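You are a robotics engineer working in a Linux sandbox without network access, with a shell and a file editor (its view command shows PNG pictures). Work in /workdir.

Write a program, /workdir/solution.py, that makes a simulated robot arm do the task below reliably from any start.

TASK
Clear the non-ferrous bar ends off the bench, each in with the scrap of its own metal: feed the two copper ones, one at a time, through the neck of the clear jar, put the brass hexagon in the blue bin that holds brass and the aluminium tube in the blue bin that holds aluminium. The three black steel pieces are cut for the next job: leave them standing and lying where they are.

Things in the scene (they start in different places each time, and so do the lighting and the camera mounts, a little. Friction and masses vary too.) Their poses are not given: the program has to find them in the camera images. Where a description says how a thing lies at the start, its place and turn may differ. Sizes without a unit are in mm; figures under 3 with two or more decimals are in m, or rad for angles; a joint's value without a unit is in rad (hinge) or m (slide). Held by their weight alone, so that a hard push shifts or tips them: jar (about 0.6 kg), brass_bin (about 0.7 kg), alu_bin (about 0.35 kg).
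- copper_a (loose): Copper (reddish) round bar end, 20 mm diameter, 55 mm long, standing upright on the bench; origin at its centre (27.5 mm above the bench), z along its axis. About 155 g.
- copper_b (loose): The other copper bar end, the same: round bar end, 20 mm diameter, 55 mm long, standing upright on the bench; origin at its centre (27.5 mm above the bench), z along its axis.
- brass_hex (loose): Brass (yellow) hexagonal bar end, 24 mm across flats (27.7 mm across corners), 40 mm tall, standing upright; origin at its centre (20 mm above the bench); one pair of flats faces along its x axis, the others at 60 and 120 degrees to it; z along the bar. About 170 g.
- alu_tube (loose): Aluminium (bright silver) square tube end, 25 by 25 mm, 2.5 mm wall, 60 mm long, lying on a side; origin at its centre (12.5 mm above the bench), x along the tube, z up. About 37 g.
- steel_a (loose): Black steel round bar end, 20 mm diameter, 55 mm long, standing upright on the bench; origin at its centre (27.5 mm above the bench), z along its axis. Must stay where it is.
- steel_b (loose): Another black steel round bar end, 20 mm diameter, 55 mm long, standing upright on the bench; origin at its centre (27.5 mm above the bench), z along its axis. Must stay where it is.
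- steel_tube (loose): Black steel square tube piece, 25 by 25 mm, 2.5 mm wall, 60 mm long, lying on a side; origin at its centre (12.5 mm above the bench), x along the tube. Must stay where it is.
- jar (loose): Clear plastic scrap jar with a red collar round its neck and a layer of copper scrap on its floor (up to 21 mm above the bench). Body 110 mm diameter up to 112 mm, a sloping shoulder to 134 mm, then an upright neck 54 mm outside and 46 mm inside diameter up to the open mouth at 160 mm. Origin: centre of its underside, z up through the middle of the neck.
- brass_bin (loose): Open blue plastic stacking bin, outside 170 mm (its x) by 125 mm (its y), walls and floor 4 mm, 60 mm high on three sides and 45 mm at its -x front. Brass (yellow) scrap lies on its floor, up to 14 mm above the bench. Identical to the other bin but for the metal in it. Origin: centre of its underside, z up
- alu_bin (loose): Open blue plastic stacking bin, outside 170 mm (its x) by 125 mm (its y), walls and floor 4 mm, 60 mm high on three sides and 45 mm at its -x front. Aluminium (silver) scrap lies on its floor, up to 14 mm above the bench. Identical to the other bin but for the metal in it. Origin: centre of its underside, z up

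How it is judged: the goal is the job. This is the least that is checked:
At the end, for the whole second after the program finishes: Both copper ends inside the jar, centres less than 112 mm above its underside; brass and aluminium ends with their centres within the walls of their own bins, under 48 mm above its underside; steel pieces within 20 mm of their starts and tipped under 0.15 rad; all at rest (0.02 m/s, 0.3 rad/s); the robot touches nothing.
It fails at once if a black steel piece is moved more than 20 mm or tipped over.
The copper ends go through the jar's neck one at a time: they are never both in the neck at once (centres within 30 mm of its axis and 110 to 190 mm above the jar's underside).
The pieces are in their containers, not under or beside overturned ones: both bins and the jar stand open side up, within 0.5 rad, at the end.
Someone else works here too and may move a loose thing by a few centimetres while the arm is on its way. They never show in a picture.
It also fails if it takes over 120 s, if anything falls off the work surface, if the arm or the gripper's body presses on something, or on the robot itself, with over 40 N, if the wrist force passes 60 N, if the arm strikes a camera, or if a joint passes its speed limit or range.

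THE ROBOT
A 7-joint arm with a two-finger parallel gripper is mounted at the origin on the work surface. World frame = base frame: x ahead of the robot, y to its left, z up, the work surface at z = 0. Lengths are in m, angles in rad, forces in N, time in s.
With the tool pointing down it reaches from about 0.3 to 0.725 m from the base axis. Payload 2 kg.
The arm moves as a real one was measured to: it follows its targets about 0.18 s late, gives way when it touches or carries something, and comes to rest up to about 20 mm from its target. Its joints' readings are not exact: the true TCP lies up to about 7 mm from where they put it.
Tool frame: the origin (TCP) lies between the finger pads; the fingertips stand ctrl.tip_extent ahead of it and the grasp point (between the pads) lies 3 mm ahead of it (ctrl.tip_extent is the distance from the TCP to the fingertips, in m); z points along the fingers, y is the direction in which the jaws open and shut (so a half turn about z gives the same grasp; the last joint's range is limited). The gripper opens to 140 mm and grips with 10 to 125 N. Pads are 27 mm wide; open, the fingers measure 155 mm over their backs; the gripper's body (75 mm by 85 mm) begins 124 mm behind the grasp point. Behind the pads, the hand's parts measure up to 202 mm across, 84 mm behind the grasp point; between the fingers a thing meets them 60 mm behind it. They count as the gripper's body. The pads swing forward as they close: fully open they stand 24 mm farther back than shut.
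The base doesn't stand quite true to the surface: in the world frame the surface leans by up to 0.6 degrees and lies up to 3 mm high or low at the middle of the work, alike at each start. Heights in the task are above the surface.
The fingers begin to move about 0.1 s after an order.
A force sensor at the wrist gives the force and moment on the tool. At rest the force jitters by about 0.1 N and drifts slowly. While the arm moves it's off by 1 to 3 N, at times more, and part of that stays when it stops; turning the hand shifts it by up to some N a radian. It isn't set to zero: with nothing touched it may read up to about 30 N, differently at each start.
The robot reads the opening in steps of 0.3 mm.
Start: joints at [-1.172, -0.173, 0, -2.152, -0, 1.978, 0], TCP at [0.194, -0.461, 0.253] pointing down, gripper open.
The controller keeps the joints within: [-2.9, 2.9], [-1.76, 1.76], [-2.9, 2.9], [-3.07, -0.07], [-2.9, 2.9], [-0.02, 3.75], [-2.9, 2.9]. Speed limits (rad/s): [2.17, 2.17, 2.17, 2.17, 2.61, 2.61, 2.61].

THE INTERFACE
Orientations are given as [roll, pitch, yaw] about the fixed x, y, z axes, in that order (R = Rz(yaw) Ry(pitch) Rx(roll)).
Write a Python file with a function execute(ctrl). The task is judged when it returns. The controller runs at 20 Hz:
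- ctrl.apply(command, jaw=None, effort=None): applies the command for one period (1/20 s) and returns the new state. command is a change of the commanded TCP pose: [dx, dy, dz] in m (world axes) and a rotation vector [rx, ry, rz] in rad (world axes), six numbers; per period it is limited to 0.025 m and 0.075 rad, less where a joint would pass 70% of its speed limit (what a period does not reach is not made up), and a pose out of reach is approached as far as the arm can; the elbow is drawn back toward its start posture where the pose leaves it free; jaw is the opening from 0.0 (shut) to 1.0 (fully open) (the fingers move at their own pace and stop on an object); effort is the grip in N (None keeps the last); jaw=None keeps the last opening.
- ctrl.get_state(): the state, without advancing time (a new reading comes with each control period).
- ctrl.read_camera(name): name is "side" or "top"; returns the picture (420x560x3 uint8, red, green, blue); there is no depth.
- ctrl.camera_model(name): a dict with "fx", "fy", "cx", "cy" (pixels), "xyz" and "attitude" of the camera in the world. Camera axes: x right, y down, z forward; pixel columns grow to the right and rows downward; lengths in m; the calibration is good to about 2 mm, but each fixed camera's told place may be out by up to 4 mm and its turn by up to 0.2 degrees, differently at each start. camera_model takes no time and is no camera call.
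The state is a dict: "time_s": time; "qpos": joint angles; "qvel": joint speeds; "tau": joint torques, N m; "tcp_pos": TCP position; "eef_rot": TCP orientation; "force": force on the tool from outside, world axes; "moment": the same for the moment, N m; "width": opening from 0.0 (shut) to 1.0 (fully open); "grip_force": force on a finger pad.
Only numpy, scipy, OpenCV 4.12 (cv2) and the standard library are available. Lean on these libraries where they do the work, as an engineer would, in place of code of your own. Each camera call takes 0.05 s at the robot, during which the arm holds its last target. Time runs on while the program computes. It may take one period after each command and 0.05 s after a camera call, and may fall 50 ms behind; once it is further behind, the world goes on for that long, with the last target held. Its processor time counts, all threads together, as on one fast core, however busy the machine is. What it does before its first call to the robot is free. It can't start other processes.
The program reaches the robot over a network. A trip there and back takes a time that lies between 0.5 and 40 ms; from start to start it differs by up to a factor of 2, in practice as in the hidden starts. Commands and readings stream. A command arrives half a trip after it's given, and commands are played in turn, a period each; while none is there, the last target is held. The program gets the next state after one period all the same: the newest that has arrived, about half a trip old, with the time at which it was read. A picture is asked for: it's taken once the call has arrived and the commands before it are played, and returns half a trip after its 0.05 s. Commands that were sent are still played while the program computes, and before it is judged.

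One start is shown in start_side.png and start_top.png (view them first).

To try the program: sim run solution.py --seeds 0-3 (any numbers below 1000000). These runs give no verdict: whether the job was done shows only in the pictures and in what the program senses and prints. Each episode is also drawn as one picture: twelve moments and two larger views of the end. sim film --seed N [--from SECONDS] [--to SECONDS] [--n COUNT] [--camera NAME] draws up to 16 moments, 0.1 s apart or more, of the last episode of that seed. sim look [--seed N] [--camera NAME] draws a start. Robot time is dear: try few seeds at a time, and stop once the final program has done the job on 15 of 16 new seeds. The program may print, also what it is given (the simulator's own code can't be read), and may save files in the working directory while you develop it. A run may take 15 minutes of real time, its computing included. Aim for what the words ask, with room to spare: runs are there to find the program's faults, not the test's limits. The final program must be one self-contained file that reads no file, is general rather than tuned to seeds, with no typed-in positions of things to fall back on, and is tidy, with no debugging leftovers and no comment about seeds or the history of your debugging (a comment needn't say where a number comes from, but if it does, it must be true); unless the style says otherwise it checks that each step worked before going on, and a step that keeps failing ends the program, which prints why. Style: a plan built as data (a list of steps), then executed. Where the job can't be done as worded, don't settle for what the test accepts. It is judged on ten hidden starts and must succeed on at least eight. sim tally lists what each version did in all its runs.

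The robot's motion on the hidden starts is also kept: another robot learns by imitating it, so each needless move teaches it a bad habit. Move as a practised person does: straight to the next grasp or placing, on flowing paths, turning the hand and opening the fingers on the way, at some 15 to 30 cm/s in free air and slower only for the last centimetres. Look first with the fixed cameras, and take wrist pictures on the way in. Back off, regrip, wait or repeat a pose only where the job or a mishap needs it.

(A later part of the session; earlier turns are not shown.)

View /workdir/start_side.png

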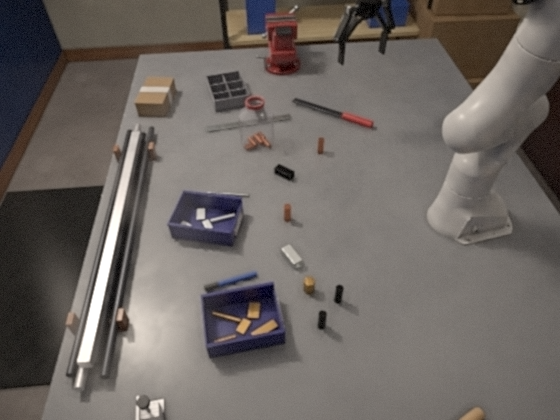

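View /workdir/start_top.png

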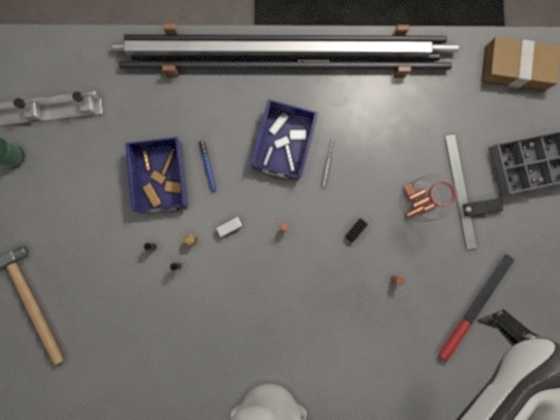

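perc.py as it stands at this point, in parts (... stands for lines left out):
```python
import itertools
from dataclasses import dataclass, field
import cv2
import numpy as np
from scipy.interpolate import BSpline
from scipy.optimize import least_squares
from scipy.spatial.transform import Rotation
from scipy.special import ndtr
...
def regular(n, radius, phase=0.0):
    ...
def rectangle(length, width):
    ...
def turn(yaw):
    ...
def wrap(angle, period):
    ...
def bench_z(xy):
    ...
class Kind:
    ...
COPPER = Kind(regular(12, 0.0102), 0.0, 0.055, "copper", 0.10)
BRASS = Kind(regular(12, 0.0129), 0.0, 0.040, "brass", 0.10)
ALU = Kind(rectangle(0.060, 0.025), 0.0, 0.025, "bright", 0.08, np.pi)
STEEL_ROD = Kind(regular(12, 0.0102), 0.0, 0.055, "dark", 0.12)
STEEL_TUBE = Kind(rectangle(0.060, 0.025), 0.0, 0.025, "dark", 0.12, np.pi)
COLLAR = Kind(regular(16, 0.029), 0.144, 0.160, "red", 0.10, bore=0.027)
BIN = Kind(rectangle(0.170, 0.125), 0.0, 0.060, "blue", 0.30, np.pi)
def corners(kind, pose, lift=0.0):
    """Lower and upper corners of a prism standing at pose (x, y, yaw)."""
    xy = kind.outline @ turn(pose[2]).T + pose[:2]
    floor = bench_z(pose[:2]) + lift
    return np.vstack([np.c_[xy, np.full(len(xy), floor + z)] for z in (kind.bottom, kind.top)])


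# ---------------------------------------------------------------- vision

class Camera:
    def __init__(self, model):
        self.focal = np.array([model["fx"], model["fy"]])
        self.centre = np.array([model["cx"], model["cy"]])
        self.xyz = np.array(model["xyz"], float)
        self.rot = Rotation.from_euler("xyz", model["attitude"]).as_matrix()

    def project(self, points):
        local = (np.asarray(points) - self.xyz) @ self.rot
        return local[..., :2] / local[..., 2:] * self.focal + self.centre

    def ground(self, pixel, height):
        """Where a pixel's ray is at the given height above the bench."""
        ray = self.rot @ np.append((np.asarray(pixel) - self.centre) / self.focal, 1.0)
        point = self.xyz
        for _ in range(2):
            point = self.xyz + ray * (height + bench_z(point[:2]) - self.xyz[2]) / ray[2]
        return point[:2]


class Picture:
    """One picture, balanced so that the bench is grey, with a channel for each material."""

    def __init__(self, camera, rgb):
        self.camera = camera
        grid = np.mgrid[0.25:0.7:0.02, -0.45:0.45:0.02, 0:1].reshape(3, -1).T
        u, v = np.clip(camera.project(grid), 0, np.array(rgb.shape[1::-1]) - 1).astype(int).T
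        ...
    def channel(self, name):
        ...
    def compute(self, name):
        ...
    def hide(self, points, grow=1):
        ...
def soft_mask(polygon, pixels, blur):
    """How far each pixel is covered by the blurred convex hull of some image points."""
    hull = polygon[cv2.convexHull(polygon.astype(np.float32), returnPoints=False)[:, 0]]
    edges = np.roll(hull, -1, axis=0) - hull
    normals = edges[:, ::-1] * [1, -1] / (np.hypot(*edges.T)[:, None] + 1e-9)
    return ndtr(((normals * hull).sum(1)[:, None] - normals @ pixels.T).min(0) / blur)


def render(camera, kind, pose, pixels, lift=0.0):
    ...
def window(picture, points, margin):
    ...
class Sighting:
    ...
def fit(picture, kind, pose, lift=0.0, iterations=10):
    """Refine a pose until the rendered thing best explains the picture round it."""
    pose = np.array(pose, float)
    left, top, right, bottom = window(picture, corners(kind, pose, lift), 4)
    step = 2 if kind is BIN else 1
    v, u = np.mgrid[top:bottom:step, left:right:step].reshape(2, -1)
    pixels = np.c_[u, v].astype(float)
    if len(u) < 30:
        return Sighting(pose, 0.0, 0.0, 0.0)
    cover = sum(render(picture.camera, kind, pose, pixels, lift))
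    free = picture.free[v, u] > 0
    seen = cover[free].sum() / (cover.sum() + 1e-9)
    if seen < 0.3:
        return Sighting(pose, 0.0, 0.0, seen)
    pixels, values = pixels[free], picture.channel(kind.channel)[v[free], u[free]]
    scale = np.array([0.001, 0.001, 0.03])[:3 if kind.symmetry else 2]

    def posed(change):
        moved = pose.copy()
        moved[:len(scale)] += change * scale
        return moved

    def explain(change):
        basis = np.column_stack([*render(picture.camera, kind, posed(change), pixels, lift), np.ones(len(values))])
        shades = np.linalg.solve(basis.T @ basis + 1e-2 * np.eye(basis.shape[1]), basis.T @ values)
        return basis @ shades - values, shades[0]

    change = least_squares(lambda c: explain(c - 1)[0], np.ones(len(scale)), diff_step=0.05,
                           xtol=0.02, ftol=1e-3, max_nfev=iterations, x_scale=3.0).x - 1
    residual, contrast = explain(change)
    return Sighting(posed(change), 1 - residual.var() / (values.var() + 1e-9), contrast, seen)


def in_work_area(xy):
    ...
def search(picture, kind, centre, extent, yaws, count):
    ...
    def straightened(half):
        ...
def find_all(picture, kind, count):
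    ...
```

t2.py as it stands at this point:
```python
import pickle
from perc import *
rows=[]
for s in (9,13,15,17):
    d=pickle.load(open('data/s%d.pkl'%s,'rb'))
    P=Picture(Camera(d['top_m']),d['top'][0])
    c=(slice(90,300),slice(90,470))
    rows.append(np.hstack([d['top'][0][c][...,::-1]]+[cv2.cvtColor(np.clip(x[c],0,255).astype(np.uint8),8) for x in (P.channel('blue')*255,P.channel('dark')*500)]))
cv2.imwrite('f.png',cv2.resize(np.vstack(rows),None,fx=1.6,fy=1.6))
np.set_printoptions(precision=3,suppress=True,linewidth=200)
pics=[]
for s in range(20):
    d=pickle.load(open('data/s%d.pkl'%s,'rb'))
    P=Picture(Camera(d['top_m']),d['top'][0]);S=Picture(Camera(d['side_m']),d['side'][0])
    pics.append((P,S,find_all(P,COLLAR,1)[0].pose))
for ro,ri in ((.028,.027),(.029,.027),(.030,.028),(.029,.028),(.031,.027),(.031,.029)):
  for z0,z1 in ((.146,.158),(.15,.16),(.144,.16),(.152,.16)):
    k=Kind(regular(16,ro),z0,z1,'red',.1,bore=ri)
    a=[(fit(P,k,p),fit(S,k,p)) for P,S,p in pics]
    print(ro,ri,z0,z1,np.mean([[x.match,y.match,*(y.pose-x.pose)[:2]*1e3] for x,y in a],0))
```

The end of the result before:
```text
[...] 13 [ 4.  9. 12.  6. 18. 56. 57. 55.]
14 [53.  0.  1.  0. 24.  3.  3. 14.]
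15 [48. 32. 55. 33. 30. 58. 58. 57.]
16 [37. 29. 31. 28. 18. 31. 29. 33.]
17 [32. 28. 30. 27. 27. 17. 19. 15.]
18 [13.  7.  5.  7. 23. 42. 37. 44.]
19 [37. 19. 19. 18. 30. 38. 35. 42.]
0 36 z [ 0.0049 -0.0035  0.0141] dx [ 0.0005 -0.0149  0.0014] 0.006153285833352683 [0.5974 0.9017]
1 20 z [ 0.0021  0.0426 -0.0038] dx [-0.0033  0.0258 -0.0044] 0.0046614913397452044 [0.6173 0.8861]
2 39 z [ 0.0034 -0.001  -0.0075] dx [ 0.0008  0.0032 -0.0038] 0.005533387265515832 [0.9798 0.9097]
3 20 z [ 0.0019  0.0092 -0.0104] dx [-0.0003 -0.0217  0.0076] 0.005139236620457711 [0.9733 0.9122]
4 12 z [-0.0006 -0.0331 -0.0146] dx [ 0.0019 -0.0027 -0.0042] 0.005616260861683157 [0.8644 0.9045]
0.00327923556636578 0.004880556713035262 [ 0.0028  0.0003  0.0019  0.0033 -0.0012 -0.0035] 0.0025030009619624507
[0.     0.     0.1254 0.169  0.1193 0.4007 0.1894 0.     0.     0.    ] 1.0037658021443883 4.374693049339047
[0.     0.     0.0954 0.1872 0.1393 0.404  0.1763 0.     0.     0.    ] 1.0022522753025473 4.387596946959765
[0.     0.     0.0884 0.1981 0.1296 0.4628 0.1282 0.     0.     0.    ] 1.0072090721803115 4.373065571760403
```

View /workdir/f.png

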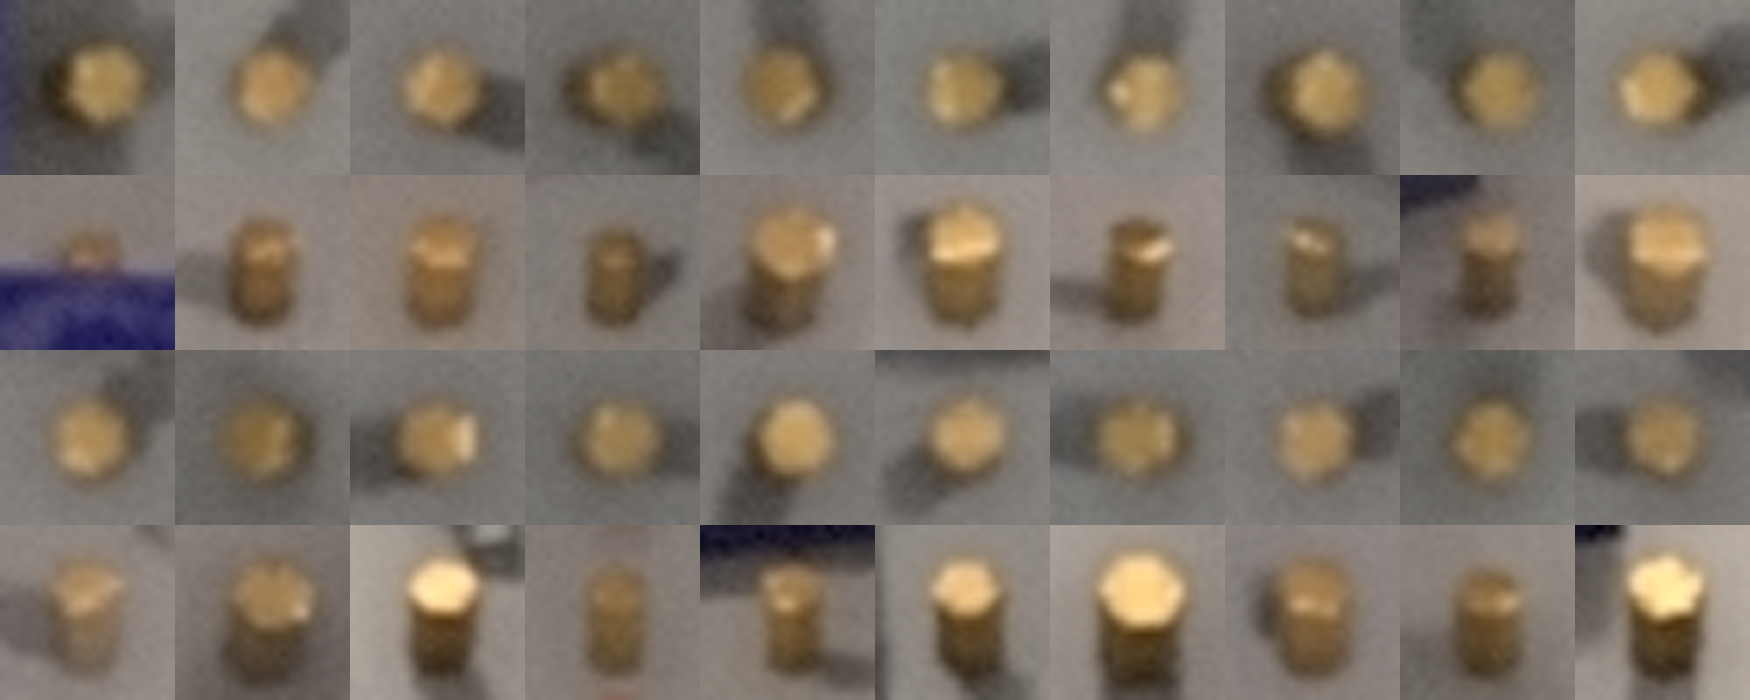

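```bash
cd /workdir; cat > solution.py <<'E'
"""Clear the non-ferrous bar ends off the bench, each in with the scrap of its own metal.

The two fixed cameras locate everything by fitting the known shapes to colour channels.
The job is then written down as a list of steps, and executed with a check on each step.
Goals are watched on the way in, since someone else may move them.
"""
import itertools
from dataclasses import dataclass, field
from typing import Callable

import cv2
import numpy as np
from scipy.optimize import least_squares
from scipy.spatial.transform import Rotation
from scipy.special import ndtr

cv2.setNumThreads(1)

PERIOD = 0.05
CRUISE_SPEED = 0.27
ENTRY_SPEED = 0.07       # over the last centimetres
ACCELERATION = 0.9
TURN_SPEED = 1.0
WRIST_RANGE = 2.3        # how far the last joint is turned, either way
GRIP_FORCE = 40.0
CONTACT_FORCE = 7.0
FULL_OPENING = 0.140
CLEARANCE = 0.020        # kept over things in passing
LOOK_INTERVAL = 0.3
MOVED = 0.008            # a thing seen this far from where it was has been moved
TRIES = 3
TIME_LIMIT = 110.0

JAR_MOUTH = 0.160
BIN_SCRAP = 0.014


class StepFailed(Exception):
    """A step did not work; the message says why."""


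# ---------------------------------------------------------------- geometry

def regular(n, radius):
    angles = np.arange(n) * 2 * np.pi / n
    return radius * np.c_[np.cos(angles), np.sin(angles)]


def rectangle(length, width):
    return np.array([[1, 1], [-1, 1], [-1, -1], [1, -1]]) * [length / 2, width / 2]


def turn(yaw):
    return np.array([[np.cos(yaw), -np.sin(yaw)], [np.sin(yaw), np.cos(yaw)]])


def wrap(angle, period):
    return (angle + period / 2) % period - period / 2


def distance(a, b):
    return np.hypot(a[0] - b[0], a[1] - b[1])


def bench_z(xy):
    """Height of the bench as the arm reads it; the base doesn't stand quite true."""
    return 0.0056 + 0.0118 * (xy[0] - 0.5) - 0.002 * xy[1]


def in_work_area(xy):
    return 0.30 < np.hypot(*xy) < 0.78 and abs(np.arctan2(xy[1], xy[0])) < 1.05


# ---------------------------------------------------------------- the things

@dataclass(frozen=True, eq=False)
class Kind:
    """An upright prism, and how it is seen and gripped."""
    outline: np.ndarray
    top: float
    channel: str             # the picture channel in which it stands out
    contrast: float          # least contrast with the bench in that channel
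    match: float             # least quality of a fit that is believed
    symmetry: float = 0.0    # turn after which it looks the same; 0 if it looks round
    bottom: float = 0.0
    bore: float = 0.0        # inside radius of a ring
    widths: tuple = ()       # least and greatest width between the pads
    grip_height: float = 0.0  # of the fingertips above its underside


COPPER = Kind(regular(12, 0.0102), 0.055, "copper", 0.10, 0.85, widths=(0.020, 0.020), grip_height=0.035)
BRASS = Kind(regular(12, 0.0129), 0.040, "brass", 0.08, 0.85, widths=(0.024, 0.028), grip_height=0.016)
ALU = Kind(rectangle(0.060, 0.025), 0.025, "bright", 0.12, 0.65, np.pi, widths=(0.025, 0.025), grip_height=0.007)
STEEL_ROD = Kind(regular(12, 0.0102), 0.055, "dark", 0.10, 0.5)
STEEL_TUBE = Kind(rectangle(0.060, 0.025), 0.025, "dark", 0.10, 0.6, np.pi)
BIN = Kind(rectangle(0.170, 0.125), 0.060, "blue", 0.40, 0.6, np.pi)
COLLAR = Kind(regular(16, 0.029), JAR_MOUTH, "red", 0.10, 0.5, bottom=0.144, bore=0.027)
JAR_BODY = Kind(regular(24, 0.055), 0.120, "", 0.0, 0.0)
JAR_SCRAP = Kind(regular(12, 0.053), 0.021, "", 0.0, 0.0)


@dataclass(eq=False)
class Thing:
    name: str
    kind: Kind
    pose: np.ndarray                      # x, y, yaw
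    seen_by: set = field(default_factory=set)


def corners(kind, pose, lift=0.0):
    """The lower, then the upper corners of a prism standing at a pose."""
    xy = kind.outline @ turn(pose[2]).T + pose[:2]
    floor = bench_z(pose) + lift
    return np.vstack([np.c_[xy, np.full(len(xy), floor + z)] for z in (kind.bottom, kind.top)])


def rim_points(things):
    """Points along the upper edges of things: all that a hand coming from above can meet."""
    points = [np.zeros((0, 3))]
    for thing in things:
        for kind in (COLLAR, JAR_BODY) if thing.kind is COLLAR else (thing.kind,):
            rim = corners(kind, thing.pose)[len(kind.outline):]
            for a, b in zip(rim, np.roll(rim, 1, axis=0)):
                points.append(np.linspace(a, b, int(distance(a, b) / 0.010) + 1, endpoint=False))
    return np.vstack(points)


# ---------------------------------------------------------------- the robot's shape

LINKS = [(0, 0.333, 0), (0, 0, -1), (0, 0.316, 1), (0.0825, 0, 1), (-0.0825, 0.384, -1), (0, 0, 1), (0.088, 0, 1)]


def joint_origins(qpos):
    """From modified Denavit-Hartenberg parameters (a, d, alpha in quarter turns)."""
    position, rotation, origins = np.zeros(3), np.eye(3), []
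    for (a, d, alpha), angle in zip(LINKS, qpos):
        position = position + a * rotation[:, 0]
        rotation = rotation @ Rotation.from_euler("XZ", [alpha * np.pi / 2, angle]).as_matrix()
        position = position + d * rotation[:, 2]
        origins.append(position)
    return origins


def hand_boxes(opening):
    """Pads, linkage and body: half size in x, span in y, span in height above the shut fingertips."""
    half = opening / 2
    back = 0.024 * (opening / FULL_OPENING) ** 2.3
    return [(0.0135, half, half + 0.008, back, back + 0.065),
            (0.0190, half, half + 0.030, back + 0.055, 0.125),
            (0.0190, 0.0, max(half + 0.032, 0.065), 0.110, 0.160),
            (0.0400, 0.0, 0.045, 0.143, 0.230)]


def clearance(poses, opening, held, obstacles):
    """Gap between the hand (with what it holds) and obstacle points, for each pose (x, y, z, yaw)."""
    offset = obstacles[None] - poses[:, None, :3]
    cos, sin = np.cos(poses[:, 3:]), np.sin(poses[:, 3:])
    along = np.abs(cos * offset[..., 0] + sin * offset[..., 1])
    across = np.abs(cos * offset[..., 1] - sin * offset[..., 0])
    boxes = [(x, y, low) for x, _, y, low, _ in hand_boxes(opening)]
    if held:
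        boxes.append((*np.abs(held.kind.outline).max(0), -held.kind.grip_height))
    squares = [np.maximum(along - x, 0) ** 2 + np.maximum(across - y, 0) ** 2 + np.maximum(low - offset[..., 2], 0) ** 2
               for x, y, low in boxes]
    return np.sqrt(np.min(squares, axis=(0, 2), initial=1.0))


# ---------------------------------------------------------------- vision

class Camera:
    def __init__(self, name, model):
        self.name = name
        self.focal = np.array([model["fx"], model["fy"]])
        self.centre = np.array([model["cx"], model["cy"]])
        self.xyz = np.array(model["xyz"], float)
        self.rot = Rotation.from_euler("xyz", model["attitude"]).as_matrix()

    def project(self, points):
        local = (np.asarray(points) - self.xyz) @ self.rot
        return local[..., :2] / np.maximum(local[..., 2:], 0.05) * self.focal + self.centre

    def hide(self, free, points):
        """Clear the pixels of a mask that lie behind the convex hull of some world points."""
        hull = cv2.convexHull(np.round(self.project(points)).astype(np.int32))
        cv2.fillConvexPoly(free, hull, 0)
        cv2.polylines(free, [hull], True, 0, 2)

    def hide_link(self, free, a, b, radius):
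        depth = max(min((a - self.xyz) @ self.rot[:, 2], (b - self.xyz) @ self.rot[:, 2]), 0.1)
        ends = [tuple(int(c) for c in self.project(p)) for p in (a, b)]
        cv2.line(free, *ends, 0, int(2 * radius / depth * self.focal[0]))

    def sample(self, image, points):
        u, v = np.clip(np.round(self.project(points)), 0, np.array(image.shape[1::-1]) - 1).astype(int).T
        return image[v, u]


class Picture:
    """One picture, balanced so that the bench is grey, with a channel for each material."""
    BENCH = np.mgrid[0.25:0.7:0.02, -0.45:0.45:0.02, 0:1].reshape(3, -1).T

    def __init__(self, camera, rgb):
        self.camera = camera
        grey = np.median(camera.sample(rgb, self.BENCH), axis=0)
        self.r, self.g, self.b = (plane * np.float32(1 / level) for plane, level in zip(cv2.split(rgb), grey))
        self.free = np.ones(rgb.shape[:2], np.uint8)   # 0 where a pixel is to be left out
        self.channels = {}

    def channel(self, name):
        if name not in self.channels:
            self.channels[name] = self.compute(name)
        return self.channels[name]

    def compute(self, name):
        r, g, b = self.r, self.g, self.b
        if name == "copper":
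            return np.maximum((r - g) - 2 * np.maximum((g - b) - (r - g), 0), 0)
        if name == "brass":
            return np.maximum((g - b) - 0.45 * np.abs(r - g), 0)
        if name == "red":
            return np.maximum((r - g) - 2 * np.maximum(g - b, 0), 0)
        if name == "blue":
            blue = np.clip(5 * (b - g - 2 * np.maximum(g - r, 0)) / (b + 0.1) - 0.5, 0, 1)
            return cv2.morphologyEx(blue, cv2.MORPH_CLOSE, np.ones((17, 17), np.uint8))
        if name == "bright":
            return np.clip(self.channel("shade") - 1, -0.08, 0.4)
        if name == "dark":
            return np.clip(0.7 - self.channel("shade"), 0, 0.5)
        # "shade": brightness as a share of that of the bench nearby
        grey = (r + g + b) / 3
        coarse = grey[::4, ::4]
        bench = np.where(((b - g)[::4, ::4] > 0.1) | (coarse < 0.45), 1, coarse)
        bench = cv2.medianBlur(np.clip(100 * bench, 1, 255).astype(np.uint8), 11)
        return 100 * grey / cv2.resize(bench.astype(np.float32), grey.shape[::-1])


def soft_mask(points, pixels, blur):
    """How far each pixel is covered by the blurred convex hull of some image points."""
    hull = points[cv2.convexHull(points.astype(np.float32), returnPoints=False)[:, 0]]
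    edges = np.roll(hull, -1, axis=0) - hull
    normals = edges[:, ::-1] * [1, -1] / (np.hypot(*edges.T)[:, None] + 1e-9)
    return ndtr(((normals * hull).sum(1)[:, None] - normals @ pixels.T).min(0) / blur)


def render(camera, kind, pose, pixels, lift=0.0):
    """Soft masks of the parts of a thing that may differ in shade, the main part first."""
    blur = 0.9 if kind.channel in ("bright", "dark") else 1.4
    points, n = corners(kind, pose, lift), len(kind.outline)
    image = camera.project(points)
    whole = soft_mask(image, pixels, blur)
    if kind is BIN:
        return [whole]
    if kind.bore:
        points[:, :2] = pose[:2] + (points[:, :2] - pose[:2]) * kind.bore / kind.outline[0, 0]
        image = camera.project(points)
        return [whole - np.minimum(soft_mask(image[:n], pixels, blur), soft_mask(image[n:], pixels, blur))]
    top = soft_mask(image[n:], pixels, blur)
    return [top, np.maximum(whole - top, 0)]


@dataclass
class Sighting:
    pose: np.ndarray
    seen: float            # share of the thing that nothing hides
    match: float = 0.0     # share of the variance round it that its model explains
    good: bool = False


def fit(picture, kind, pose, lift=0.0):
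    """Refine a pose until the rendered thing best explains the picture round it."""
    camera, channel = picture.camera, picture.channel(kind.channel)
    image = camera.project(corners(kind, pose, lift))
    (left, top), (right, bottom) = (image.min(0) - 4).astype(int), (image.max(0) + 6).astype(int)
    stride = 3 if kind is BIN else 1
    v, u = np.mgrid[top:bottom:stride, left:right:stride].reshape(2, -1)
    pixels = np.c_[u, v].astype(float)
    free = (u >= 0) & (v >= 0) & (u < channel.shape[1]) & (v < channel.shape[0])
    free[free] = picture.free[v[free], u[free]] > 0

    def share_seen(at):
        cover = sum(render(camera, kind, at, pixels, lift))
        return cover[free].sum() / (cover.sum() + 1e-9)

    if share_seen(pose) < 0.3:
        return Sighting(pose, 0.0)
    values = channel[v[free], u[free]]
    unit = np.diag([0.001, 0.001, 0.03])[:3 if kind.symmetry else 2]

    def explain(change):
        basis = np.column_stack([*render(camera, kind, pose + change @ unit, pixels[free], lift), np.ones(len(values))])
        shades = np.linalg.solve(basis.T @ basis + 0.01 * np.eye(basis.shape[1]), basis.T @ values)
        return basis @ shades - values, shades[0]

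    change = least_squares(lambda c: explain(c - 1)[0], np.ones(len(unit)), diff_step=0.05,
                           x_scale=3.0, xtol=0.02, ftol=1e-3, max_nfev=10).x - 1
    residual, contrast = explain(change)
    pose, match = pose + change @ unit, 1 - residual.var() / (values.var() + 1e-9)
    good = match > kind.match and contrast > kind.contrast
    if good and kind in (ALU, STEEL_TUBE):   # a tube ends, where a rule or a file goes on
        beyond = pose[:2] + np.outer([-0.042, 0.042], turn(pose[2])[:, 0])
        good = camera.sample(channel, np.c_[beyond, [bench_z(pose) + kind.top] * 2]).max() < 0.6 * contrast
    return Sighting(pose, share_seen(pose), match, good)


def search(picture, kind, centre, extent, tries):
    """Good sightings within centre +- extent, best first, by template matching in the plane of the top."""
    cell = 0.007 if kind is BIN else 0.003

    def straightened(half):
        i, j = np.mgrid[-half[0]:half[0] + 1, -half[1]:half[1] + 1]
        grid = np.stack([centre[0] + i * cell, centre[1] + j * cell, np.full(i.shape, bench_z(centre) + kind.top)], -1)
        return picture.camera.project(grid).astype(np.float32)

    half = np.full(2, int((np.hypot(*kind.outline[0]) + 0.015) / cell))
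    steps = np.ceil(np.asarray(extent) / cell).astype(int)
    area = cv2.remap(picture.channel(kind.channel) * picture.free, straightened(steps + half), None, cv2.INTER_LINEAR)
    patch = straightened(half)
    yaws = np.linspace(0, kind.symmetry, 12, endpoint=False) if kind.symmetry else [0.0]
    scores = []
    for yaw in yaws:
        parts = render(picture.camera, kind, np.append(centre, yaw), patch.reshape(-1, 2))
        template = (parts[0] + 0.5 * sum(parts[1:])).reshape(patch.shape[:2]).astype(np.float32)
        contrast = cv2.matchTemplate(area, template, cv2.TM_CCOEFF) / (template.var() * template.size)
        scores.append(cv2.matchTemplate(area, template, cv2.TM_CCOEFF_NORMED) * (contrast > 0.6 * kind.contrast))
    best, best_yaw = np.max(scores, 0), np.argmax(scores, 0)
    sightings = []
    while len(sightings) < tries and best.max() > 0.35:
        i, j = np.unravel_index(best.argmax(), best.shape)
        cv2.circle(best, (int(j), int(i)), int(half[0]), 0.0, -1)
        xy = centre + (np.array([i, j]) - steps) * cell
        if in_work_area(xy):
            sightings.append(fit(picture, kind, np.append(xy, yaws[best_yaw[i, j]])))
    return sorted((s for s in sightings if s.good and s.seen > 0.5), key=lambda s: -s.match)


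def search_bench(picture, kind, tries):
    return search(picture, kind, np.array([0.48, 0.0]), (0.30, 0.56), tries)


class Scene:
    """Where everything is, kept up to date from the fixed cameras."""
    CONTENTS = [("bin", BIN, 2), ("jar", COLLAR, 1), ("copper end", COPPER, 2), ("brass hexagon", BRASS, 1),
                ("aluminium tube", ALU, 1), ("steel tube", STEEL_TUBE, 1), ("steel end", STEEL_ROD, 2)]

    def __init__(self, arm):
        self.arm = arm
        self.cameras = [Camera(name, arm.ctrl.camera_model(name)) for name in ("top", "side")]
        self.things = []     # all that stands on the bench
        self.held = None
        self.homes = {}      # the container for each kind of piece
        self.image_shape = None

    def of_kind(self, *kinds):
        return [thing for thing in self.things if thing.kind in kinds]

    def obstacles(self, but=None):
        return rim_points(thing for thing in self.things if thing is not but)

    def picture(self, camera):
        rgb = self.arm.read_camera(camera.name)
        self.image_shape = rgb.shape[:2]
        return Picture(camera, rgb)

    def past_robot(self, camera):
        """Mask of the pixels that the robot and its load leave free."""
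        free = np.ones(self.image_shape, np.uint8)
        pose, joints = self.arm.pose, joint_origins(self.arm.state["qpos"])
        for a, b, radius in [(np.zeros(3), joints[0], 0.11), (joints[0], joints[2], 0.10), (joints[2], joints[3], 0.11),
                             (joints[3], joints[4], 0.095), (joints[4], joints[6], 0.07),
                             (joints[6] + [0, 0, 0.06], joints[6] - [0, 0, 0.10], 0.055)]:
            camera.hide_link(free, a, b, radius)
        boxes = [((-x, x), (side * y0, side * y1), (z0, z1))
                 for x, y0, y1, z0, z1 in hand_boxes(self.arm.opening) for side in (-1, 1)]
        boxes.append(((0.0, 0.11), (-0.06, 0.06), (0.20, 0.26)))   # the bracket on the flange
        for box in boxes:
            points = np.array(list(itertools.product(*box)))
            camera.hide(free, np.c_[points[:, :2] @ turn(pose[3]).T, points[:, 2]] + pose[:3])
        return free

    def view_of(self, thing, camera, past_robot):
        """Mask that also leaves out what stands in front of a thing, or could be taken for it."""
        free = past_robot.copy()
        if self.held and thing is not self.held:
            pose = self.arm.pose
            lift = pose[2] - self.held.kind.grip_height - bench_z(pose)
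            camera.hide(free, corners(self.held.kind, pose[[0, 1, 3]], lift))
        for other in self.things:
            if other is thing:
                continue
            in_front = distance(other.pose, camera.xyz) < distance(thing.pose, camera.xyz)
            if other.kind is COLLAR:
                camera.hide(free, corners(JAR_SCRAP, other.pose))
                camera.hide(free, corners(COLLAR, other.pose))
            elif in_front or other.kind is thing.kind or (other.kind is BIN and thing.kind is not COLLAR):
                camera.hide(free, corners(other.kind, other.pose))
        return free

    def survey(self):
        """Find everything from above, and confirm it from the side."""
        top, side = (self.picture(camera) for camera in self.cameras)
        top.free, side.free = (self.past_robot(camera) for camera in self.cameras)
        self.things, pairs = [], []
        for name, kind, count in self.CONTENTS:
            found = [(s, fit(side, kind, s.pose)) for s in search_bench(top, kind, count + 3)]
            found.sort(key=lambda pair: -pair[0].match - (0.3 if kind is STEEL_ROD else 0.1) * pair[1].good)
            if len(found) < count:
                raise StepFailed(f"found {len(found)} of {count}: {name}")
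            for above, aside in found[:count]:
                self.things.append(Thing(name, kind, above.pose, {"top"}))
                if kind in (COPPER, BRASS, COLLAR) and aside.good:
                    pairs.append(aside.pose[:2] - above.pose[:2])
                for part in (COLLAR, JAR_SCRAP) if kind is COLLAR else (kind,):
                    top.camera.hide(top.free, corners(part, above.pose))
        if pairs:
            self.reconcile_cameras(np.median(pairs, axis=0))
        floor = Kind(rectangle(0.12, 0.08), BIN_SCRAP, "", 0.0, 0.0)

        def brass_in(thing):
            outside = np.ones_like(top.free)
            top.camera.hide(outside, corners(floor, thing.pose))
            return top.channel("brass")[outside == 0].mean()

        alu_bin, brass_bin = sorted(self.of_kind(BIN), key=brass_in)
        if brass_in(brass_bin) < 2 * brass_in(alu_bin):
            raise StepFailed("can't tell which bin holds the brass")
        alu_bin.name, brass_bin.name = "aluminium bin", "brass bin"
        self.homes = {COPPER: self.of_kind(COLLAR)[0], BRASS: brass_bin, ALU: alu_bin}

    def reconcile_cameras(self, disagreement):
        """Both cameras' told places are a little out: shift them until they agree."""
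        top, side = self.cameras
        top_share = disagreement * [0.5, 0.3]   # the side camera judges y at a slant, so less well
        top.xyz[:2] += top_share
        side.xyz[:2] += top_share - disagreement
        for thing in self.things:
            thing.pose[:2] += top_share

    def visibility(self, thing, camera, past_robot):
        return camera.sample(self.view_of(thing, camera, past_robot), corners(thing.kind, thing.pose)).mean()

    def look(self, camera, things):
        """Take a picture, and follow any of these things that were moved."""
        picture = self.picture(camera)
        past_robot = self.past_robot(camera)
        for thing in things:
            picture.free = self.view_of(thing, camera, past_robot)
            sighting = fit(picture, thing.kind, thing.pose)
            if sighting.seen < 0.5:
                continue
            if not sighting.good or distance(sighting.pose, thing.pose) > MOVED:
                found = search(picture, thing.kind, thing.pose[:2], (0.07, 0.07), 2)
                if not found or found[0].match < sighting.match - 0.05:
                    continue
                sighting = found[0]
            if distance(sighting.pose, thing.pose) > MOVED:
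                print(f"{self.arm.time:5.1f} s: the {thing.name} has moved "
                      f"{1000 * distance(sighting.pose, thing.pose):.0f} mm")
                thing.pose, thing.seen_by = sighting.pose, {camera.name}
            elif camera.name not in thing.seen_by and sighting.seen > 0.9 and thing.kind is not ALU:
                thing.pose[:2] = (thing.pose[:2] + sighting.pose[:2]) / 2
                thing.seen_by.add(camera.name)

    def movable(self):
        return self.of_kind(COPPER, BRASS, ALU, COLLAR, BIN)

    def look_around(self):
        for camera in self.cameras:
            self.look(camera, self.movable())

    def best_camera(self, thing):
        """The camera to watch a thing with, or None while it is hidden from both."""
        for camera in self.cameras:
            if self.visibility(thing, camera, self.past_robot(camera)) > (0.95 if camera.name == "top" else 0.4):
                return camera
        return None

    def loose_pieces(self, kind):
        """Poses of pieces of a kind that are seen on the bench and not yet known."""
        camera = self.cameras[0]
        picture = self.picture(camera)
        picture.free = self.past_robot(camera)
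        for thing in self.things:
            for part in (COLLAR, JAR_SCRAP) if thing.kind is COLLAR else (thing.kind,):
                camera.hide(picture.free, corners(part, thing.pose))
        return [sighting.pose for sighting in search_bench(picture, kind, 4)]


# ---------------------------------------------------------------- motion

class Arm:
    """Makes the fingertips, pointing down, follow poses (x, y, z, yaw).

    The arm's lag is modelled; what remains between command and reading (friction, load) is taken off the command.
    """
    LAG_TIMES = PERIOD * np.arange(2, 7)
    LAG_WEIGHTS = np.array([0.10, 0.19, 0.19, 0.34, 0.18])
    STEP_LIMITS = (0.022, 0.07)

    def __init__(self, ctrl):
        self.ctrl = ctrl
        self.state = ctrl.get_state()
        self.command = self.reading(self.state["eef_rot"][2])
        self.target = self.pose
        self.times, self.commands = [self.time], [self.command]
        self.offset = np.zeros(6)
        self.jaw = self.opening

    def reading(self, near_yaw):
        """Fingertip position, yaw, and tilt about x and y."""
        rot = Rotation.from_euler("xyz", self.state["eef_rot"]).as_matrix()
        yaw = near_yaw + wrap(np.arctan2(rot[1, 0], rot[0, 0]) - near_yaw, 2 * np.pi)
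        return np.array([*(self.state["tcp_pos"] + self.ctrl.tip_extent * rot[:, 2]), yaw, rot[1, 2], -rot[0, 2]])

    @property
    def pose(self):
        return self.reading(self.command[3])[:4]

    @property
    def time(self):
        return self.state["time_s"]

    @property
    def opening(self):
        return self.state["width"] * FULL_OPENING

    def read_camera(self, name):
        rgb = self.ctrl.read_camera(name)
        self.state = self.ctrl.get_state()
        return rgb

    def follow(self, target, correct=True):
        """One control period toward a pose."""
        self.target = np.array(target)
        change = np.append(target, [0, 0]) - self.offset - self.command
        for part, limit in zip((change[:3], change[3:]), self.STEP_LIMITS):
            part *= min(1, limit / (np.linalg.norm(part) + 1e-12))
        old, new = (Rotation.from_rotvec([*c[4:], 0]) * Rotation.from_rotvec([0, 0, c[3]])
                    for c in (self.command, self.command + change))
        self.state = self.ctrl.apply([*change[:3], *(new * old.inv()).as_rotvec()],
                                     jaw=self.jaw / FULL_OPENING, effort=GRIP_FORCE)
        self.times = self.times[-20:] + [self.time - PERIOD, self.time]
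        self.commands = self.commands[-20:] + [self.command, self.command + change]
        self.command = self.command + change
        if correct:
            expected = [np.interp(self.time - self.LAG_TIMES, self.times, history) @ self.LAG_WEIGHTS
                        for history in np.transpose(self.commands)]
            self.offset += 0.25 * (self.reading(self.command[3]) - expected - self.offset)

    def hold(self):
        self.follow(self.target, correct=False)


class Path:
    """Up from a start, across, and straight down to a goal, with round corners, clear of the obstacles."""
    CORNER = 0.06

    def __init__(self, start, goal, rise, drop, gap):
        """rise and drop are the least straight stretches at the ends; gap(poses) is the clearance."""
        self.start, self.goal = start, goal
        extra = np.arange(0, 0.2, 0.025)
        lowest = start[2] + rise + (self.CORNER if rise else 0), goal[2] + drop + (self.CORNER if drop else 0)
        heights = sorted(itertools.product(lowest[0] + extra, lowest[1] + extra), key=lambda h: sum(h) + 0.2 * abs(h[0] - h[1]))
        best_gap = -1.0
        for pair in heights:
            arch, blend = self.arch(*pair)
            least = gap(arch).min()
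            if least > best_gap + 0.002 or least >= CLEARANCE:
                best_gap, best = least, (arch, blend)
            if least >= CLEARANCE:
                break
        self.set_timing(np.vstack([start, best[0], goal]), np.r_[0, best[1], 1], drop)

    def arch(self, first_height, last_height):
        """The curved part of the path, and how far the hand has turned at each of its points."""
        start, goal = self.start[:3], self.goal[:3]
        first, last = np.append(start[:2], first_height), np.append(goal[:2], last_height)
        lead = (last - first) * min(0.5, 0.14 / (np.linalg.norm(last - first) + 1e-9))
        t = np.linspace(0, 1, 20)[:, None]

        def corner(a, b, c):
            return (1 - t) ** 2 * a + 2 * t * (1 - t) * b + t ** 2 * c

        up, down = ([0, 0, min(self.CORNER, high[2] - low[2])] for high, low in ((first, start), (last, goal)))
        points = np.vstack([corner(first - up, first, first + lead), np.linspace(first + lead, last - lead, 20)[1:-1],
                            corner(last - lead, last, last - down)])
        along = np.r_[0, np.cumsum(np.linalg.norm(np.diff(points, axis=0), axis=1))]
        share = np.clip(along / (0.92 * along[-1] + 1e-9), 0, 1)
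        blend = share ** 2 * (3 - 2 * share)
        return np.c_[points, self.start[3] + blend * (self.goal[3] - self.start[3])], blend

    def set_timing(self, poses, blend, drop):
        along = np.r_[0, np.cumsum(np.linalg.norm(np.diff(poses[:, :3], axis=0), axis=1) + 1e-9)]
        s, ds = np.linspace(0, along[-1], max(int(along[-1] / 0.003), 8), retstep=True)
        self.samples = np.column_stack([np.interp(s, along, column) for column in np.c_[poses, blend].T])
        slope = np.gradient(cv2.blur(self.samples, (1, 5), borderType=cv2.BORDER_REPLICATE), ds, axis=0)
        bend = np.linalg.norm(np.gradient(slope[:, :2], ds, axis=0), axis=1)
        speed = np.minimum(np.sqrt(ACCELERATION / (bend + 1e-6)), TURN_SPEED / (np.abs(slope[:, 3]) + 1e-6))
        speed = np.minimum(speed, CRUISE_SPEED)
        if drop:
            speed[s > s[-1] - min(drop, 0.03)] = ENTRY_SPEED
        speed[[0, -1]] = 0
        speed = np.sqrt(np.min(speed ** 2 + 2 * ACCELERATION * np.abs(s[:, None] - s), axis=1))
        self.times = np.r_[0, np.cumsum(2 * ds / (speed[1:] + speed[:-1]))]
        self.duration = self.times[-1]
        self.entry_time = np.interp(s[-1] - drop, s, self.times)

    def at(self, time):
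        """The pose at a time, and the share of a shift of the goal that applies there."""
        sample = np.array([np.interp(time, self.times, column) for column in self.samples.T])
        return sample[:4], sample[4]


def wrist_allows(xy, yaw):
    return np.abs(np.arctan2(xy[1], xy[0]) - yaw) < WRIST_RANGE


# ---------------------------------------------------------------- the steps

class Worker:
    def __init__(self, ctrl):
        self.arm = Arm(ctrl)
        self.scene = Scene(self.arm)
        self.rise = 0.0    # how far the hand has to go straight up from where it is

    def move(self, aim, drop, watched=None):
        """Go to the pose that aim() gives along with a jaw opening, following the watched thing if it is moved."""
        arm, scene = self.arm, self.scene
        goal, opening = aim()
        obstacles = scene.obstacles()
        span = arm.opening if scene.held else max(opening, min(arm.opening, 0.07))

        def gap(poses):
            return clearance(poses, span, scene.held, obstacles)

        path = Path(arm.target, goal, self.rise, drop, gap)
        self.rise = 0.02
        shift, clock, next_look, resting_force = np.zeros(4), 0.0, 0.0, None
        last_time, deadline = arm.time, arm.time + path.duration + 3.0
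        while clock < path.duration or np.linalg.norm((arm.pose - goal)[:3]) > 0.003:
            # Take up a shift of the goal, slowing down if need be to be lined up before the last stretch.
            elapsed, last_time = np.clip(arm.time - last_time, PERIOD, 2.5 * PERIOD), arm.time
            left = goal - path.goal - shift
            needed = max(np.linalg.norm(left[:3]) / 0.15, abs(left[3]) / TURN_SPEED)
            shift += left * min(0.5, PERIOD / (needed + 1e-9))
            pace = np.clip((path.entry_time - clock) / (needed + 0.1), 0, 1) if needed > 0.03 else 1
            clock += elapsed * pace

            camera = None
            if watched and clock >= next_look and path.entry_time - 1.5 < clock < path.entry_time + 0.2:
                camera = scene.best_camera(watched)
            pose, share = path.at(clock + (PERIOD / 2 if camera else 0))   # a picture holds the target a period
            if share > 0.05:
                arm.jaw = opening
            arm.follow(pose + share * shift)

            if camera:
                next_look = clock + LOOK_INTERVAL
                near = [thing for thing in scene.movable() if distance(thing.pose, goal) < 0.16]
                before = [thing.pose.copy() for thing in near]
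                scene.look(camera, near)
                if any(distance(thing.pose, was) > 0 for thing, was in zip(near, before)):
                    goal, opening = aim(goal[3])
                    if clock > path.entry_time and distance(goal, path.goal + shift) > MOVED:
                        raise StepFailed(f"the {watched.name} was moved at the last moment")

            if scene.held and arm.opening < scene.held.kind.widths[0] - 0.006:
                raise StepFailed(f"dropped the {scene.held.name}")
            if clock <= path.entry_time or resting_force is None:
                resting_force = arm.state["force"] if resting_force is None else 0.8 * resting_force + 0.2 * arm.state["force"]
            if np.linalg.norm(arm.state["force"] - resting_force) > CONTACT_FORCE * (1 if clock > path.entry_time else 2):
                arm.follow(arm.pose + [0, 0, 0.003, 0], correct=False)
                if distance(arm.pose, goal) < 0.005 and arm.pose[2] - goal[2] < 0.006:
                    return
                raise StepFailed("touched something on the way")
            if arm.time > deadline:
                raise StepFailed("the arm did not get there")

    def grasp_for(self, piece, from_yaw):
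        """The grasp with room for the fingers and the least turn of the hand, and its jaw opening."""
        kind, xy = piece.kind, piece.pose[:2]
        if kind.symmetry:
            yaws = piece.pose[2] + kind.symmetry * np.arange(-3, 4)
        else:
            yaws = from_yaw + 0.1 * np.arange(-32, 33)
        yaws = yaws[wrist_allows(xy, yaws)]
        poses = np.c_[np.tile([*xy, bench_z(xy) + kind.grip_height], (len(yaws), 1)), yaws]
        obstacles = self.scene.obstacles(but=piece)
        options = []
        for slack in (0.018, 0.014, 0.010):
            opening = kind.widths[1] + 2 * slack
            gaps = clearance(poses, opening, None, obstacles)
            scores = np.minimum(gaps, slack) + 0.3 * np.minimum(gaps, 0.03) - 0.003 * np.abs(yaws - from_yaw)
            options.append((scores.max(), poses[scores.argmax()], opening))
        return max(options, key=lambda option: option[0])[1:]

    def reach(self, piece):
        self.move(lambda yaw=self.arm.target[3]: self.grasp_for(piece, yaw),
                  piece.kind.top - piece.kind.grip_height + CLEARANCE + 0.001, piece)

    def grip(self, piece):
        arm, scene = self.arm, self.scene
        arm.jaw = 0.0
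        arm.hold()
        scene.things.remove(piece)
        scene.held = piece
        scene.look_around()
        deadline, before = arm.time + 1.5, np.inf
        while arm.time < deadline and not (before - arm.opening < 0.001 and arm.state["grip_force"] > GRIP_FORCE / 2):
            before = arm.opening
            arm.hold()
        if not piece.kind.widths[0] - 0.004 < arm.opening < piece.kind.widths[1] + 0.004:
            raise StepFailed(f"the jaws closed to {1000 * arm.opening:.0f} mm")

    def carry(self, piece):
        """To the middle of the piece's container: its lower half into the jar's neck, or down to a bin's scrap."""
        home = self.scene.homes[piece.kind]
        if home.kind is COLLAR:
            tips = JAR_MOUTH + 0.006
        else:
            tips = BIN_SCRAP + 0.001 + piece.kind.grip_height

        def aim(yaw=self.arm.target[3]):
            bearing = np.arctan2(home.pose[1], home.pose[0])
            yaw = np.clip(yaw, bearing - WRIST_RANGE, bearing + WRIST_RANGE)
            return np.array([*home.pose[:2], bench_z(home.pose) + tips, yaw]), 0.0

        entry = JAR_MOUTH + CLEARANCE + 0.001 if home.kind is COLLAR else 0.045
        self.move(aim, entry + piece.kind.grip_height - tips, home)

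    def release(self, piece):
        arm, scene = self.arm, self.scene
        arm.jaw = piece.kind.widths[1] + 0.022
        arm.hold()
        scene.look_around()
        deadline = arm.time + 1.0
        while arm.opening < piece.kind.widths[1] + 0.008:
            if arm.time > deadline:
                raise StepFailed("the jaws did not open")
            arm.hold()
        scene.held = None
        self.rise = 0.005 if piece.kind is COPPER else 0.03

    def withdraw(self, _):
        goal = self.arm.target + [0, 0, 0.10, 0]
        self.rise = 0.0
        self.move(lambda: (goal, self.arm.jaw), 0.0)


@dataclass
class Step:
    action: Callable
    piece: Thing = None

    def __str__(self):
        return f"{self.action.__name__} {self.piece.name if self.piece else ''}".strip()


def make_plan(worker):
    """The steps in the order with the least travel. Copper isn't last, so it has time to stop rolling."""
    scene = worker.scene

    def travel(order):
        stops = [worker.arm.pose] + [thing.pose for piece in order for thing in (piece, scene.homes[piece.kind])]
        return sum(map(distance, stops, stops[1:])) + (order[-1].kind is COPPER)

    order = min(itertools.permutations(scene.of_kind(COPPER, BRASS, ALU)), key=travel)
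    plan = [Step(action, piece) for piece in order
            for action in (worker.reach, worker.grip, worker.carry, worker.release)]
    return plan + [Step(worker.withdraw)]


def execute(ctrl):
    worker = Worker(ctrl)
    worker.scene.survey()
    for step in make_plan(worker):
        try:
            step.action(step.piece)
        except StepFailed as failure:
            print(f"{step} failed: {failure}")
            return
    print("Done")
E
cat > devtail.py <<'E'

import pickle as _pk, time as _tm
_execute = execute
class _Proxy:
    def __init__(s, c): s.c=c; s.tip_extent=c.tip_extent; s.ev=[]; s.models={n:c.camera_model(n) for n in('top','side')}
    def get_state(s): return s.c.get_state()
    def camera_model(s,n): return s.c.camera_model(n)
    def apply(s,cmd,jaw=None,effort=None):
        st=s.c.apply(cmd,jaw=jaw,effort=effort); s.ev.append(('apply',st,list(cmd),jaw,_W[0].arm.target.copy())); return st
    def read_camera(s,n):
        a=s.c.get_state(); im=s.c.read_camera(n)
        sc=_W[0].scene
        s.ev.append(('pic',s.c.get_state(),n,im,a,[(t.name,t.pose.copy()) for t in sc.things],sc.held.name if sc.held else None,[c.xyz.copy() for c in sc.cameras])); return im
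_W=[]
_init=Worker.__init__
def _i(self,c): _init(self,c); _W.append(self)
Worker.__init__=_i
def _wrapstep(name):
    f=getattr(Worker,name)
    def g(self,*a):
        c=self.arm.ctrl; c.ev.append(('begin',self.arm.state,name,a[0].name if a and a[0] else ''))
        r=f(self,*a)
        c.ev.append(('end',self.arm.state,name,a[0].name if a and a[0] else ''))
        if name=='grip': print('  [%.1f grip %s w=%.1f]'%(self.arm.time,a[0].name,self.arm.opening*1e3))
        return r
    g.__name__=name; setattr(Worker,name,g)
for _n in ('reach','grip','carry','release','withdraw'): _wrapstep(_n)
def execute(ctrl):
    p=_Proxy(ctrl)
    try: _execute(p)
    finally:
        f='data/run_%d.pkl'%_tm.time_ns(); print('FILE',f); _pk.dump((p.models,p.ev),open(f,'wb'))
E
cat > dev.sh <<'E'
#!/bin/bash
cd /workdir; cat solution.py devtail.py $2 > dev.py; sim run dev.py --seeds $1 > dev.log; grep -v FILE dev.log
python3 - <<'P'
import re,os
for blk in re.split(r'(?m)^(?=seed \d+:)',open('dev.log').read()):
    m=re.match(r'seed (\d+):.*?FILE (\S+)',blk,re.S)
    if m: os.rename(m[2],'data/r%s.pkl'%m[1])
P
E
chmod +x dev.sh
cat > t7.py <<'E'
import pickle,time,sys,glob
from solution import *
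np.set_printoptions(precision=3,suppress=True,linewidth=200)
class C:
    tip_extent=.022
    def __init__(s,d): s.d=d
    def get_state(s): return s.d['state']
    def camera_model(s,n): return s.d[n+'_m']
    def read_camera(s,n): return s.d[n][0]
tiles=[]
for s in range(20):
    d=pickle.load(open('data/s%d.pkl'%s,'rb'));w=Worker(C(d));t=time.process_time()
    try: w.scene.survey()
    except StepFailed as e: print(s,e)
    t1=time.process_time(); w.scene.look_around(); t2=time.process_time()
    print(s,'%.2f %.2f'%(t1-t,t2-t1),[str(x) for x in make_plan(w)[::4]])
    im=cv2.resize(d['top'][0],None,fx=1,fy=1);cam=w.scene.cameras[0]
    for th in w.scene.things:
        u=cam.project(corners(th.kind,th.pose));cv2.polylines(im,[cv2.convexHull(u.astype(np.int32))],True,(0,255,0));cv2.putText(im,th.name[:2]+th.name.split()[-1][0],tuple(u.max(0).astype(int)),0,.35,(255,255,0))
    tiles.append(im[80:310,60:500])
cv2.imwrite('f.png',np.vstack([np.hstack(tiles[i:i+4]) for i in range(0,20,4)])[...,::-1])
E
OMP_NUM_THREADS=1 python3 t7.py
```

View /workdir/f.png

```text
0 0.32 0.07 ['reach brass hexagon', 'reach copper end', 'reach copper end', 'reach aluminium tube', 'withdraw']
1 0.29 0.08 ['reach aluminium tube', 'reach copper end', 'reach copper end', 'reach brass hexagon', 'withdraw']
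2 0.29 0.08 ['reach aluminium tube', 'reach copper end', 'reach copper end', 'reach brass hexagon', 'withdraw']
3 0.28 0.07 ['reach brass hexagon', 'reach copper end', 'reach copper end', 'reach aluminium tube', 'withdraw']
  0.0 s: the aluminium bin has moved 9 mm
4 0.27 0.08 ['reach copper end', 'reach copper end', 'reach aluminium tube', 'reach brass hexagon', 'withdraw']
5 0.32 0.07 ['reach copper end', 'reach copper end', 'reach brass hexagon', 'reach aluminium tube', 'withdraw']
6 0.31 0.07 ['reach copper end', 'reach copper end', 'reach brass hexagon', 'reach aluminium tube', 'withdraw']
7 0.33 0.07 ['reach brass hexagon', 'reach copper end', 'reach copper end', 'reach aluminium tube', 'withdraw']
8 0.30 0.06 ['reach aluminium tube', 'reach copper end', 'reach copper end', 'reach brass hexagon', 'withdraw']
9 0.33 0.07 ['reach copper end', 'reach copper end', 'reach brass hexagon', 'reach aluminium tube', 'withdraw']
10 0.33 0.07 ['reach copper end', 'reach copper end', 'reach brass hexagon', 'reach aluminium tube', 'withdraw']
11 0.32 0.07 ['reach copper end', 'reach copper end', 'reach brass hexagon', 'reach aluminium tube', 'withdraw']
12 0.30 0.08 ['reach brass hexagon', 'reach copper end', 'reach copper end', 'reach aluminium tube', 'withdraw']
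13 0.32 0.08 ['reach copper end', 'reach brass hexagon', 'reach copper end', 'reach aluminium tube', 'withdraw']
14 0.31 0.06 ['reach aluminium tube', 'reach copper end', 'reach copper end', 'reach brass hexagon', 'withdraw']
15 0.33 0.08 ['reach copper end', 'reach brass hexagon', 'reach copper end', 'reach aluminium tube', 'withdraw']
16 0.32 0.08 ['reach copper end', 'reach copper end', 'reach aluminium tube', 'reach brass hexagon', 'withdraw']
  0.0 s: the copper end has moved 9 mm
17 0.32 0.08 ['reach copper end', 'reach aluminium tube', 'reach copper end', 'reach brass hexagon', 'withdraw']
18 0.31 0.07 ['reach brass hexagon', 'reach copper end', 'reach copper end', 'reach aluminium tube', 'withdraw']
19 0.28 0.06 ['reach copper end', 'reach aluminium tube', 'reach copper end', 'reach brass hexagon', 'withdraw']
```

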